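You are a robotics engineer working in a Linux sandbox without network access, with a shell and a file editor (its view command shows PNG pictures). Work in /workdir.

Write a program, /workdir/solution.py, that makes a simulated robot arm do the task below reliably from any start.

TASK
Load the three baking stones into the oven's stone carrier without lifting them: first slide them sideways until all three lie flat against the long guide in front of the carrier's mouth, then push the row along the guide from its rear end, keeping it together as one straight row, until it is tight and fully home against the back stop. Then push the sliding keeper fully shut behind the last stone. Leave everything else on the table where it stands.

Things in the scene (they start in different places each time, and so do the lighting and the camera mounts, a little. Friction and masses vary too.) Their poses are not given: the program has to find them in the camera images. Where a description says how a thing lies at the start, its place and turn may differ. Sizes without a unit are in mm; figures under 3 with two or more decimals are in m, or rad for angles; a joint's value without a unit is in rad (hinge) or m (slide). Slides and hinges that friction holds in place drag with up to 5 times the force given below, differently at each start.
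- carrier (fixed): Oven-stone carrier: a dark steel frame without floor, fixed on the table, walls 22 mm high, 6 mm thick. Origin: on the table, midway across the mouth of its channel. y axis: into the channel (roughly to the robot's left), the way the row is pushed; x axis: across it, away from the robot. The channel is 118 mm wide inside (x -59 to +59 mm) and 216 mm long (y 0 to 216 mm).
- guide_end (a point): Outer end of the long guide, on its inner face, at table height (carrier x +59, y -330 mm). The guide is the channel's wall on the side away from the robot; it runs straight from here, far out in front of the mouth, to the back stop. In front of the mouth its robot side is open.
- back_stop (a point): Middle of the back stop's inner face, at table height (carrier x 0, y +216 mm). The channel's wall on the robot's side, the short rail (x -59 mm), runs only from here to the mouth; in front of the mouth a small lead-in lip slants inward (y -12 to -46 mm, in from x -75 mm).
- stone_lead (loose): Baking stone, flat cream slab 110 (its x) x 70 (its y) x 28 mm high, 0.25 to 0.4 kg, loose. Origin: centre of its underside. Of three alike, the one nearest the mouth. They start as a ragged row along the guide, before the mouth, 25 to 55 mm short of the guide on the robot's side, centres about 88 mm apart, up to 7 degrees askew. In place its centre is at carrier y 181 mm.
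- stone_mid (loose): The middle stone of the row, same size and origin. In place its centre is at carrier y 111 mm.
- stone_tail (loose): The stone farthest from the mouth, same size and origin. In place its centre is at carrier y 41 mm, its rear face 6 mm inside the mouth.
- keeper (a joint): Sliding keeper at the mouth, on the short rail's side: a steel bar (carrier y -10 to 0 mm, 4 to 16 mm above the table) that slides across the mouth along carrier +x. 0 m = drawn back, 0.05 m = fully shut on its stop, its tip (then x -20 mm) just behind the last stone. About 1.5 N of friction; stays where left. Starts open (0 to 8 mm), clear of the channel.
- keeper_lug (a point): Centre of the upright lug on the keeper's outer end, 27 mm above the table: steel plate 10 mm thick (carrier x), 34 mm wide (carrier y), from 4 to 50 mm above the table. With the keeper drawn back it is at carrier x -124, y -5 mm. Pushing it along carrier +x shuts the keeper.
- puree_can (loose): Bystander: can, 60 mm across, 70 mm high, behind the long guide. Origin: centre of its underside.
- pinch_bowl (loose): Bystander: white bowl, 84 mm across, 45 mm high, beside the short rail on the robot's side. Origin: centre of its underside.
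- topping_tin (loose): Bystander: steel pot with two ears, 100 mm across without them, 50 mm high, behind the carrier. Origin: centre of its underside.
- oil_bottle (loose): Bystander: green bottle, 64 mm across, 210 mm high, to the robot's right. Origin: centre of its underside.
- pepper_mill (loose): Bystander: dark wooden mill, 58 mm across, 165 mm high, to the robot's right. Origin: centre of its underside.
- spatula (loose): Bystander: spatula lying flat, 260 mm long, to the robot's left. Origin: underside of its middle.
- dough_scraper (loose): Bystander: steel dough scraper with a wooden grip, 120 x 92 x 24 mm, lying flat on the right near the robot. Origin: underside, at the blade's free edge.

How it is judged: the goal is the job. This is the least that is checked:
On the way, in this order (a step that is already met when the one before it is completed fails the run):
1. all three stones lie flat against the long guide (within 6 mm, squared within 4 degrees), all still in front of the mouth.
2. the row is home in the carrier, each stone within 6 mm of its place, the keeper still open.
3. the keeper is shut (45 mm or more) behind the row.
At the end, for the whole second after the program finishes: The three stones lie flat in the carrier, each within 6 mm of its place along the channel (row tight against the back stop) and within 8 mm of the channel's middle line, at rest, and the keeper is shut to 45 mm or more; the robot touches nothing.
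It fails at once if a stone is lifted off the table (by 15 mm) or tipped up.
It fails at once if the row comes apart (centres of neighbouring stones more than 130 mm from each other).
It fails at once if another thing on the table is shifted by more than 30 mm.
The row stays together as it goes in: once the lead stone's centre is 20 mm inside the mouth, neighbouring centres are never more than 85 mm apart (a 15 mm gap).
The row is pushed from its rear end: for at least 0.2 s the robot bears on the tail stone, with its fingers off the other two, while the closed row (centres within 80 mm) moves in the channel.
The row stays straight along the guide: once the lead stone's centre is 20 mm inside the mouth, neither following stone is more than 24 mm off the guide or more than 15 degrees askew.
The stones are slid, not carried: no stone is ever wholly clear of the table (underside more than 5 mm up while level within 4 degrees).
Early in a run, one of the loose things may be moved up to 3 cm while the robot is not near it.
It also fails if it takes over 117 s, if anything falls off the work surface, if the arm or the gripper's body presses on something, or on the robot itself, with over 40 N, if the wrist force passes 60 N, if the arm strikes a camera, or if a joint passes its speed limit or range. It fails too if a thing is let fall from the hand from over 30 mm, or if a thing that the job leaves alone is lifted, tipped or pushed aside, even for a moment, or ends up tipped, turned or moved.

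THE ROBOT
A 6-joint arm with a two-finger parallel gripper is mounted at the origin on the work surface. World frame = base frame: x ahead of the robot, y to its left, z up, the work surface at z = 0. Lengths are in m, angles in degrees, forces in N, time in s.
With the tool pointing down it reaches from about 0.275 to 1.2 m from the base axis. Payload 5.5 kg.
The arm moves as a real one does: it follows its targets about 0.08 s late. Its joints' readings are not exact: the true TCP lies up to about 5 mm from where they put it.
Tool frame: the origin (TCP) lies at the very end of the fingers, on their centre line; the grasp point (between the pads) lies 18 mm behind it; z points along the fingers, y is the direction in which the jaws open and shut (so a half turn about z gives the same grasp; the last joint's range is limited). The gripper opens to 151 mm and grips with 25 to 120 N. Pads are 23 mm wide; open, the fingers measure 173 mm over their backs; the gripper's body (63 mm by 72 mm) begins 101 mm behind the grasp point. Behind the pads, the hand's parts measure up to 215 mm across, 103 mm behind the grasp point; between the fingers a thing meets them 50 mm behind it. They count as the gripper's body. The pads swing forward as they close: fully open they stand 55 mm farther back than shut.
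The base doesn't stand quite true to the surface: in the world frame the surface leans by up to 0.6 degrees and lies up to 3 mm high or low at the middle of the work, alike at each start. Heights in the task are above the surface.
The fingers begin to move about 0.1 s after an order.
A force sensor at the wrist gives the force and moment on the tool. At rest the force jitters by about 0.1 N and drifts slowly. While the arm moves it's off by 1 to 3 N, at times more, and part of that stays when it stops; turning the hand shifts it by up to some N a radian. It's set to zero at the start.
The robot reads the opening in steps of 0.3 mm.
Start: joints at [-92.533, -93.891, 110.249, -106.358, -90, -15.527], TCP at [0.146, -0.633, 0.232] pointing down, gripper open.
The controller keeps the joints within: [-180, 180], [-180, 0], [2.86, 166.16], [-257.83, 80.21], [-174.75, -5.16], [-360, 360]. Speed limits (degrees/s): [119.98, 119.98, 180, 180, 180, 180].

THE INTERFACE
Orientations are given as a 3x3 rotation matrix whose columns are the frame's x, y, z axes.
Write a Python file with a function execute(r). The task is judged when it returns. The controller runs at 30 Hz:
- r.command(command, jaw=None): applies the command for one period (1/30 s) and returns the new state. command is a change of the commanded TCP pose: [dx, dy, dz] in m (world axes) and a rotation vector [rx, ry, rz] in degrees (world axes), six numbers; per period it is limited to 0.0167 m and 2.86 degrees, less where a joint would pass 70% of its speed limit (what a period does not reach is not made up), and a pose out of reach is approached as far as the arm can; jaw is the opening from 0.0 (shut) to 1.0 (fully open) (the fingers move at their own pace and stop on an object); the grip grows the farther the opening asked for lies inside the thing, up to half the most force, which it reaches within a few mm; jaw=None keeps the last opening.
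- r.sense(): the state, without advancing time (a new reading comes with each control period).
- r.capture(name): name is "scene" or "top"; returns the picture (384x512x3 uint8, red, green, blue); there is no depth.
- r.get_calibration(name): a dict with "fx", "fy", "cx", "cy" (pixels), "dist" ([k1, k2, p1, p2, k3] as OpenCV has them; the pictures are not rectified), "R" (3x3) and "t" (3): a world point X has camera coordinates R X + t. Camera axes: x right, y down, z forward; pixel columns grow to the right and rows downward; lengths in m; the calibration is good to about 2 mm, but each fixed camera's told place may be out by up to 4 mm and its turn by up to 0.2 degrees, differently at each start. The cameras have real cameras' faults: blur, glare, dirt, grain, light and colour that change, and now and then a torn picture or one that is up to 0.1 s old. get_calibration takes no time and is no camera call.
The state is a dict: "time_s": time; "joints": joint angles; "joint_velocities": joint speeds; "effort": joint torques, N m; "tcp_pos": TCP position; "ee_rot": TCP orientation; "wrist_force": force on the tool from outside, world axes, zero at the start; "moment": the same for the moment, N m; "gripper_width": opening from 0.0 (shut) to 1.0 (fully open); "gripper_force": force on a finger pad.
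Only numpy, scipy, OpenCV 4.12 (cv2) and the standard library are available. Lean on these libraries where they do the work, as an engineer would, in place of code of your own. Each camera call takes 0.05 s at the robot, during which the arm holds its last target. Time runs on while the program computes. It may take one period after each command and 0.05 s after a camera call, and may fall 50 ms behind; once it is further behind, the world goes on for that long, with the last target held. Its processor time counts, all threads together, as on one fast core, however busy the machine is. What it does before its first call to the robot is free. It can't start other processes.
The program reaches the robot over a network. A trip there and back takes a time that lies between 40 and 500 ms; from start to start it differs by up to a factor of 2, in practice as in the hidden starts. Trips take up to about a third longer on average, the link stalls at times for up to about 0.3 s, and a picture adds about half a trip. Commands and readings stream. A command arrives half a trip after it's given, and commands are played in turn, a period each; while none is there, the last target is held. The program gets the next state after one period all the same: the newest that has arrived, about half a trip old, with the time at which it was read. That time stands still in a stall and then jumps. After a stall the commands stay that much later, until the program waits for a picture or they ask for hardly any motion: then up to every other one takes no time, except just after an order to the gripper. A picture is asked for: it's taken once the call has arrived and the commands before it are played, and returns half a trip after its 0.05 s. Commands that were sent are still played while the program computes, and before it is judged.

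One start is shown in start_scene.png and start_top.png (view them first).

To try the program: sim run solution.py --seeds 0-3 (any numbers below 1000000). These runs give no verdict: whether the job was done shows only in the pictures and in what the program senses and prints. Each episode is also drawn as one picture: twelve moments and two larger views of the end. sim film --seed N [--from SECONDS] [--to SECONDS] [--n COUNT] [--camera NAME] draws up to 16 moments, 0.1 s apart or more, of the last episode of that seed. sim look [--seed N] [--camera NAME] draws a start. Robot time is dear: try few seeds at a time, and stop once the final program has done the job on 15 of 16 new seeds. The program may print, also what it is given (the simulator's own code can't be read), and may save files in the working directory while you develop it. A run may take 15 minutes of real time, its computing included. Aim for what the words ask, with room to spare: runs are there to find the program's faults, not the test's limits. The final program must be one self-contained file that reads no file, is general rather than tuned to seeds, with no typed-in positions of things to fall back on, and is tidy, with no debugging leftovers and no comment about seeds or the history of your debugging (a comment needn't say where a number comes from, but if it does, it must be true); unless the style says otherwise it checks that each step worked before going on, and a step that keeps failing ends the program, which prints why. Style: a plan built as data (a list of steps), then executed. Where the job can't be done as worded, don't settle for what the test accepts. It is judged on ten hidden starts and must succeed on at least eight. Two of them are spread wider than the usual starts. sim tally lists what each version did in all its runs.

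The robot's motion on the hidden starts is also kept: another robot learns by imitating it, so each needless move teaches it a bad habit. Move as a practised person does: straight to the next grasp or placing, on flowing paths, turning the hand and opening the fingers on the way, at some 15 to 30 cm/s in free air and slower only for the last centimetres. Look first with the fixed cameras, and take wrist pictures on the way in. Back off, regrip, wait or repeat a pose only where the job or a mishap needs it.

View /workdir/start_scene.png

View /workdir/start_top.png

```bash
cd /workdir; ls -la; sim --help; sim run --help; sim look --help; sim film --help; nproc; python3 -c "import cv2,scipy,matplotlib;print(1)"
```

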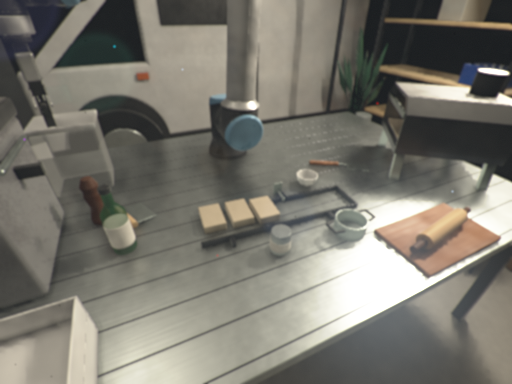

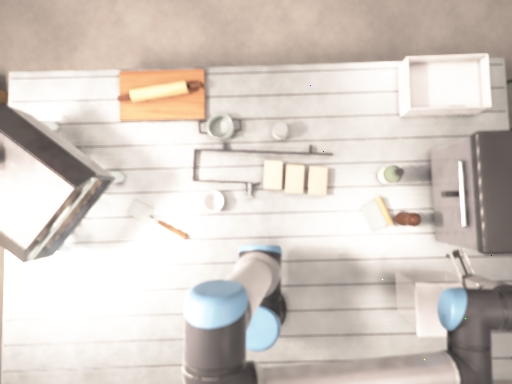

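```text
total 400
drwxr-xr-x  3 agent agent   4096 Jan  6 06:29 .
drwxr-xr-x 23 root  root    4096 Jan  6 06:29 ..
drwxr-xr-x  2 agent agent   4096 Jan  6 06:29 pics
-rw-r--r--  1 agent agent 221689 Jan  1  1970 start_scene.png
-rw-r--r--  1 agent agent 171807 Jan  1  1970 start_top.png
usage: sim [-h] {run,look,film,tally} ...

positional arguments:
  {run,look,film,tally}

options:
  -h, --help            show this help message and exit
usage: sim run [-h] [--seeds SEEDS] [--film] program

positional arguments:
  program

options:
  -h, --help     show this help message and exit
  --seeds SEEDS
  --film
usage: sim look [-h] [--seed SEED] [--camera CAMERA]

options:
  -h, --help       show this help message and exit
  --seed SEED
  --camera CAMERA
usage: sim film [-h] [--seed SEED] [--from START] [--to STOP] [--n N]
                [--camera CAMERA]

options:
  -h, --help       show this help message and exit
  --seed SEED
  --from START
  --to STOP
  --n N
  --camera CAMERA
4
Traceback (most recent call last):
  File "<string>", line 1, in <module>
    import cv2,scipy,matplotlib;print(1)
    ^^^^^^^^^^^^^^^^^^^^^^^^^^^
ModuleNotFoundError: No module named 'matplotlib'
```

```bash
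cd /workdir; mkdir -p data; cat > grab.py <<'E'
import numpy as np, pickle, time, os
def execute(r):
    d={'s':r.sense()}
    for n in('top','scene'):
        d[n+'_cal']=r.get_calibration(n)
        d[n]=[]
    for i in range(3):
        for n in('top','scene'):
            d[n].append(r.capture(n))
    s=r.command([0]*6)
    print(d['s'],s['time_s'],d['top_cal'],d['scene_cal'])
    k=len(os.listdir('/workdir/data'))
    pickle.dump(d,open('/workdir/data/g%d_%d.pkl'%(k,int(abs(d['top_cal']['t'][0])*1e6)),'wb'))
E
sim run grab.py --seeds 0-3; ls data pics; sim look --seed 5; sim tally
```

```text
seed 0: ran (3.8 s)
  peaks (forces smoothed over 0.04 s; joint_speed as a share of its limit): {'wrist_N': 0.04, 'joint_speed': 0.0}
  printed:
    {'time_s': 0.0, 'joints': array([ -92.53274993,  -93.89061855,  110.24866157, -106.35814576,
            -90.00013483,  -15.52732579]), 'joint_velocities': array([ 0.04361371, -0.03261991, -0.10779249, -0.01208052, -0.08596283,
           -0.01614588]), 'effort': array([ 3.48336062e-01, -4.06860257e+01, -4.72263862e+01, -4.54001668e+00,
            3.22587648e-02,  1.74920638e-03]), 'tcp_pos': array([ 0.1461529 , -0.63337096,  0.23200969]), 'ee_rot': array([[ 2.24858811e-01, -9.74391356e-01, -2.43023591e-06],
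           [-9.74391356e-01, -2.24858811e-01, -1.68751359e-06],
           [ 1.09783870e-06,  2.74745316e-06, -1.00000000e+00]]), 'wrist_force': array([0., 0., 0.]), 'moment': array([-3.32794513e-05, -4.68252512e-04,  2.83250814e-04]), 'gripper_force': 0.0, 'gripper_width': 0.9995888594164458} 2.2583 {'fx': 391.36, 'fy': 391.36, 'cx': 280.46, 'cy': 178.45999999999998, 'dist': array([0.0271, 0.    , 0.    , 0.    , 0.    ]), 'R': array([[ 1.25396627e-02, -9.99920257e-01,  1.49532293e-03],
           [-9.97836694e-01, -1.26100204e-02, -6.45206952e-02],
           [ 6.45344062e-02, -6.83020335e-04, -9.97915249e-01]]), 't': array([-0.08974324,  0.50910786,  1.5265177 ])} {'fx': 267.2, 'fy': 267.2, 'cx': 258.4714285714286, 'cy': 197.44285714285712, 'dist': array([-0.0299,  0.    ,  0.    ,  0.    ,  0.    ]), 'R': array([[ 0.41786677,  0.90850769,  0.00106852],
           [ 0.52122014, -0.23877078, -0.81934002],
           [-0.74412158,  0.3429319 , -0.57330688]]), 't': array([-0.12963854, -0.24805057,  1.32134506])}
seed 1: ran (3.71 s)
  peaks (forces smoothed over 0.04 s; joint_speed as a share of its limit): {'wrist_N': 0.04, 'joint_speed': 0.0}
  printed:
    {'time_s': 0.0, 'joints': array([ -92.5326678 ,  -93.89054328,  110.24854702, -106.35822752,
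            -90.00011163,  -15.52710854]), 'joint_velocities': array([-0.02580962,  0.01631869, -0.09298569,  0.02552345,  0.10722063,
            0.07145042]), 'effort': array([ 3.49171965e-01, -4.06910804e+01, -4.72244784e+01, -4.53944423e+00,
            3.65183410e-02,  3.79694040e-03]), 'tcp_pos': array([ 0.14615389, -0.63337251,  0.23201038]), 'ee_rot': array([[ 2.24856513e-01, -9.74391887e-01, -2.11901984e-06],
           [-9.74391887e-01, -2.24856513e-01, -3.81567520e-06],
           [ 3.24148755e-06,  2.92273515e-06, -1.00000000e+00]]), 'wrist_force': array([0., 0., 0.]), 'moment': array([0.00542731, 0.003618  , 0.00204507]), 'gripper_force': 0.0, 'gripper_width': 0.9995888594164458} 2.1917 {'fx': 391.36, 'fy': 391.36, 'cx': 280.46, 'cy': 178.45999999999998, 'dist': array([0.0271, 0.    , 0.    , 0.    , 0.    ]), 'R': array([[ 0.01437361, -0.99967112,  0.02123818],
           [-0.99764872, -0.01576154, -0.06669785],
           [ 0.06701066, -0.02022956, -0.99754716]]), 't': array([-0.10098954,  0.51308276,  1.50707595])} {'fx': 267.2, 'fy': 267.2, 'cx': 258.4714285714286, 'cy': 197.44285714285712, 'dist': array([-0.0299,  0.    ,  0.    ,  0.    ,  0.    ]), 'R': array([[ 0.42767543,  0.90369745, -0.02060689],
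           [ 0.54064834, -0.27399906, -0.79537657],
           [-0.72442605,  0.32902194, -0.60576519]]), 't': array([-0.14199717, -0.28141515,  1.29361551])}
seed 2: ran (3.62 s)
  peaks (forces smoothed over 0.04 s; joint_speed as a share of its limit): {'wrist_N': 0.04, 'joint_speed': 0.0}
  printed:
    {'time_s': 0.0, 'joints': array([ -92.53255724,  -93.89054047,  110.24859985, -106.35815342,
            -90.00020099,  -15.52704265]), 'joint_velocities': array([-0.03832883, -0.04636092,  0.05658324,  0.06592328,  0.05857617,
           -0.08996452]), 'effort': array([ 3.48349909e-01, -4.06944782e+01, -4.72265369e+01, -4.54009352e+00,
            3.26085331e-02, -2.56933444e-03]), 'tcp_pos': array([ 0.14615453, -0.63337117,  0.23200957]), 'ee_rot': array([[ 2.24857272e-01, -9.74391711e-01, -3.57706907e-06],
           [-9.74391711e-01, -2.24857272e-01, -1.48469826e-06],
           [ 6.42347683e-07,  3.81931166e-06, -1.00000000e+00]]), 'wrist_force': array([0., 0., 0.]), 'moment': array([-8.33154103e-05,  7.88469987e-04,  5.94580054e-04]), 'gripper_force': 0.0, 'gripper_width': 0.9995888594164458} 2.1083 {'fx': 391.36, 'fy': 391.36, 'cx': 280.46, 'cy': 178.45999999999998, 'dist': array([0.0271, 0.    , 0.    , 0.    , 0.    ]), 'R': array([[ 0.002524  , -0.99976873, -0.02135708],
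           [-0.99814646, -0.00122012, -0.06084541],
           [ 0.06080528,  0.02147107, -0.99791869]]), 't': array([-0.05823073,  0.50116095,  1.51273229])} {'fx': 267.2, 'fy': 267.2, 'cx': 258.4714285714286, 'cy': 197.44285714285712, 'dist': array([-0.0299,  0.    ,  0.    ,  0.    ,  0.    ]), 'R': array([[ 0.42665795,  0.90436754,  0.0090739 ],
           [ 0.52278007, -0.23842272, -0.81844707],
           [-0.73801355,  0.3539406 , -0.57451027]]), 't': array([-0.15674221, -0.23305665,  1.2887672 ])}
seed 3: ran (4.03 s)
  peaks (forces smoothed over 0.04 s; joint_speed as a share of its limit): {'wrist_N': 0.04, 'joint_speed': 0.0}
  printed:
    {'time_s': 0.0, 'joints': array([ -92.5326369 ,  -93.89055525,  110.24851781, -106.35816275,
            -90.00000109,  -15.52715182]), 'joint_velocities': array([-0.05486184,  0.04878148,  0.00372913,  0.08590731, -0.02208675,
           -0.06638899]), 'effort': array([ 3.45123663e-01, -4.07001869e+01, -4.72274053e+01, -4.53576894e+00,
            3.44275193e-02, -3.45456148e-04]), 'tcp_pos': array([ 0.14615501, -0.63337229,  0.23201071]), 'ee_rot': array([[ 2.24857774e-01, -9.74391596e-01, -1.73351084e-07],
           [-9.74391595e-01, -2.24857774e-01, -3.48968862e-06],
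           [ 3.36134392e-06,  9.53595455e-07, -1.00000000e+00]]), 'wrist_force': array([0., 0., 0.]), 'moment': array([-0.00427262,  0.00066921,  0.00325713]), 'gripper_force': 0.0, 'gripper_width': 0.9995888594164458} 2.4583 {'fx': 391.36, 'fy': 391.36, 'cx': 280.46, 'cy': 178.45999999999998, 'dist': array([0.0271, 0.    , 0.    , 0.    , 0.    ]), 'R': array([[ 0.01390897, -0.99989152, -0.00484683],
           [-0.99935054, -0.01373997, -0.03331232],
           [ 0.03324211,  0.00530702, -0.99943324]]), 't': array([-0.09343592,  0.48899994,  1.55604532])} {'fx': 267.2, 'fy': 267.2, 'cx': 258.4714285714286, 'cy': 197.44285714285712, 'dist': array([-0.0299,  0.    ,  0.    ,  0.    ,  0.    ]), 'R': array([[ 0.40458993,  0.91446102, -0.00824775],
           [ 0.51743234, -0.23634815, -0.82243743],
           [-0.75403632,  0.32848225, -0.56879578]]), 't': array([-0.12511175, -0.23306098,  1.3065044 ])}
seed 0 drawn, picture: /workdir/pics/film_4_0.png
seed 1 drawn, picture: /workdir/pics/film_4_1.png
seed 2 drawn, picture: /workdir/pics/film_4_2.png
seed 3 drawn, picture: /workdir/pics/film_4_3.png
4 run
data:
g0_93435.pkl
g1_58230.pkl
g2_100989.pkl
g3_89743.pkl

pics:
film_4_0.png
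film_4_1.png
film_4_2.png
film_4_3.png
picture: /workdir/pics/look_1.png
version 1, grab.py: 4 runs, on seeds 0-3; peak wrist force 0 N, highest fall 0 mm, largest shift of a thing to be left alone 0 mm
The program as it stands hasn't run.
```

```bash
cd /workdir; cat > view.py <<'E'
import pickle,glob,cv2,numpy as np
def proj(c,P):
    P=np.asarray(P,float).reshape(-1,3)
    q=P@c['R'].T+c['t']; x=q[:,:2]/q[:,2:]; r2=(x**2).sum(1,keepdims=True)
    x=x*(1+c['dist'][0]*r2)
    return x*[c['fx'],c['fy']]+[c['cx'],c['cy']]
def ortho(img,c,z,x0=0.85,x1=0.4,y0=0.5,y1=-0.4,s=0.001):
    X,Y=np.meshgrid(np.arange(x0,x1,-s),np.arange(y0,y1,-s),indexing='ij')
    p=proj(c,np.stack([X,Y,X*0+z],-1)).reshape(*X.shape,2).astype(np.float32)
    return cv2.remap(img,p[...,0],p[...,1],cv2.INTER_CUBIC)
if __name__=='__main__':
  rows=[]
  for f in sorted(glob.glob('data/g*.pkl')):
    d=pickle.load(open(f,'rb'))
    rows.append(np.hstack([ortho(d[n][0],d[n+'_cal'],0.025) for n in('top','scene')]))
  cv2.imwrite('v.png',np.vstack(rows)[...,::-1])
E
python3 view.py
```

View /workdir/v.png

View /workdir/pics/look_1.png

View /workdir/pics/film_4_0.png

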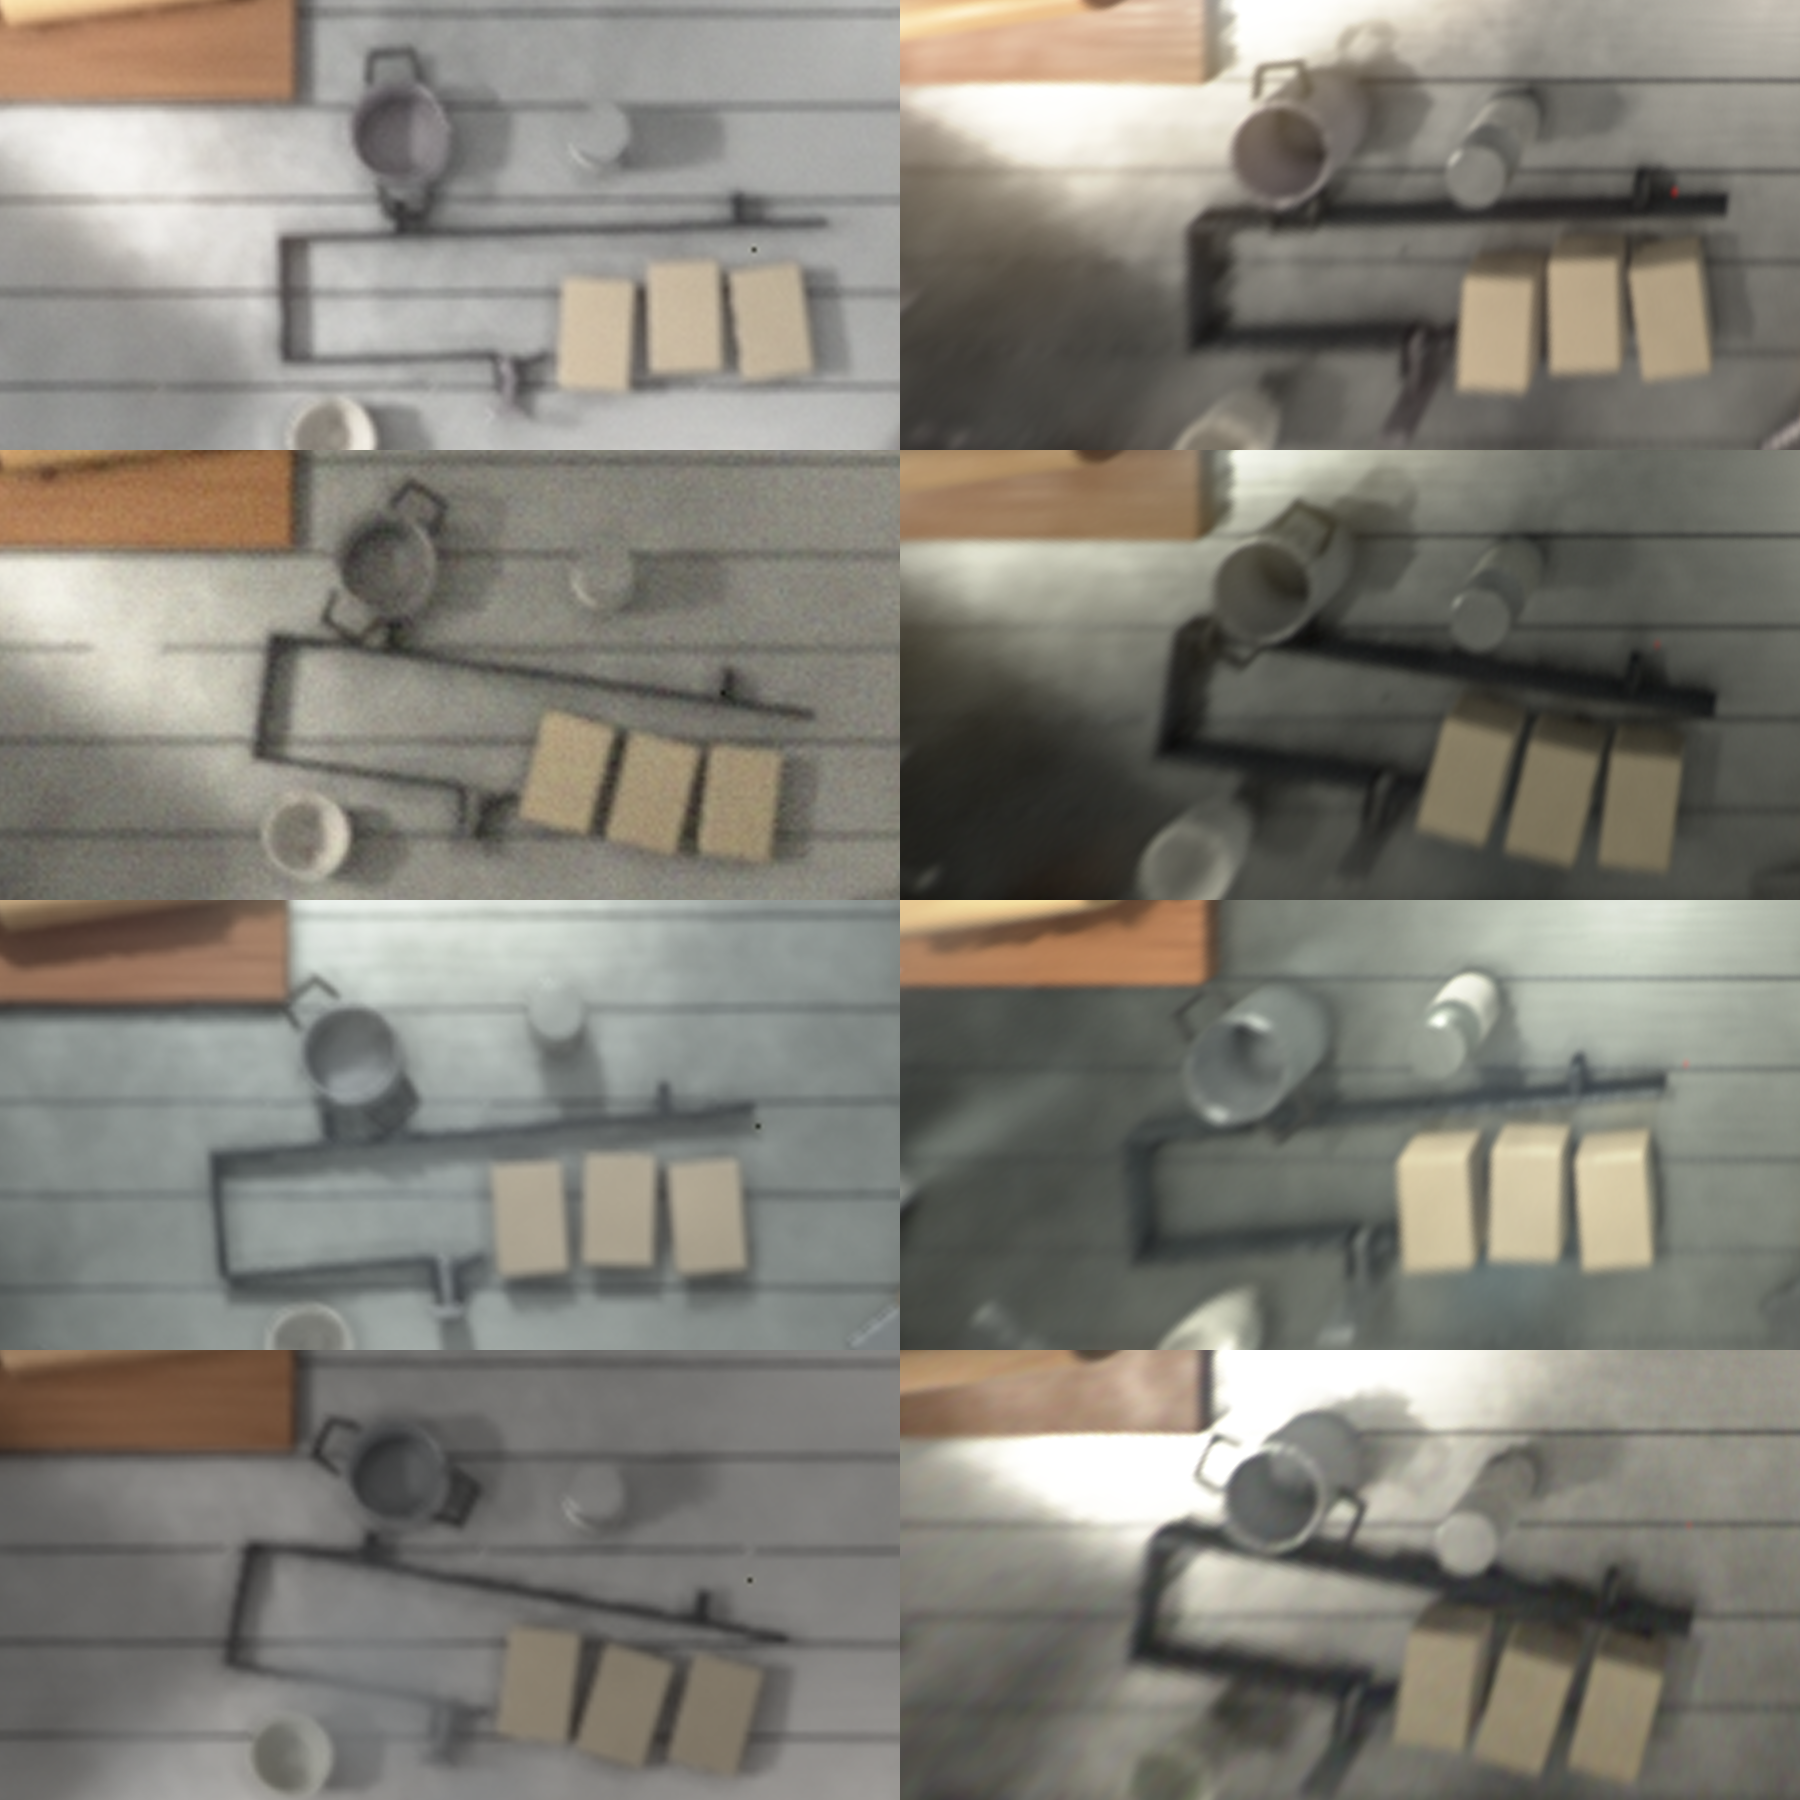

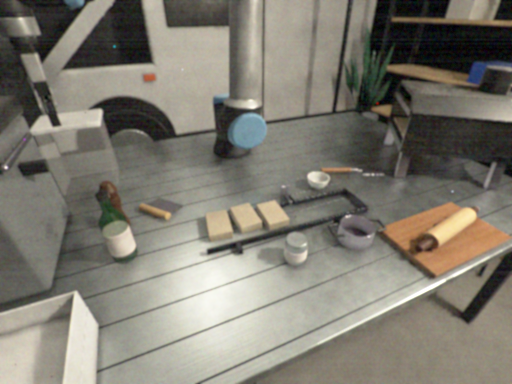

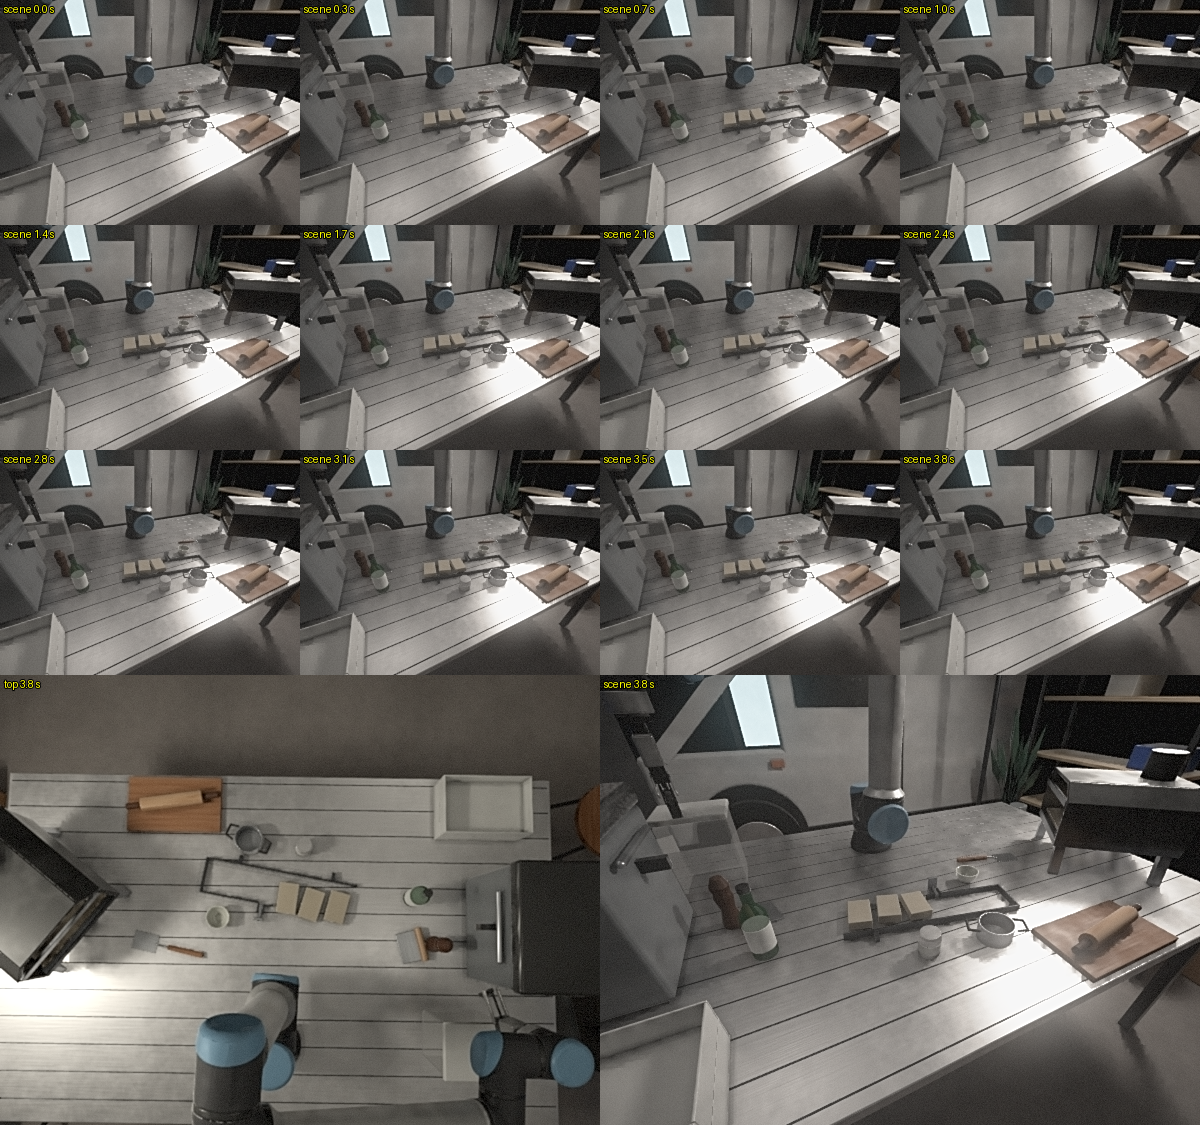

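```bash
cd /workdir; sed -i 's/range(3)/range(1)/; s/^    print.*/    print(s["time_s"])/' grab.py; sim run grab.py --seeds 4-13 | grep -v -e drawn -e peaks -e printed | tr '\n' ' '
cat > v2.py <<'E'
from view import *
rows=[]
for f in sorted(glob.glob('data/g*.pkl')):
    d=pickle.load(open(f,'rb'));row=[]
    for n in('top','scene'):
        o=ortho(d[n][0],d[n+'_cal'],0.028,0.9,0.3,0.55,-0.65,0.004)
        L=np.log(cv2.GaussianBlur(o.astype(np.float32),(0,0),1)+8)
        gb=L[...,1]-L[...,2]; rg=L[...,0]-L[...,1]
        gb-=np.median(gb); rg-=np.median(rg)
        c=gb-1.5*np.abs(rg-0.5*gb)
        row+=[o,np.repeat(np.clip(128+c*500,0,255).astype(np.uint8)[...,None],3,2)]
    rows.append(np.hstack(row))
cv2.imwrite('v.png',np.vstack(rows)[...,::-1])
E
python3 v2.py
```

View /workdir/v.png

```text
seed 4: ran (2.1 s)     0.6 seed 5: ran (2.3 s)     0.7333 seed 6: ran (2.24 s)     0.7083 seed 7: ran (1.98 s)     0.5167 seed 8: ran (2.43 s)     0.8583 seed 9: ran (2.16 s)     0.6417 seed 10: ran (2.28 s)     0.725 seed 11: ran (2.15 s)     0.65 seed 12: ran (2.02 s)     0.5417 seed 13: ran (2.13 s)     0.6167 10 run
```

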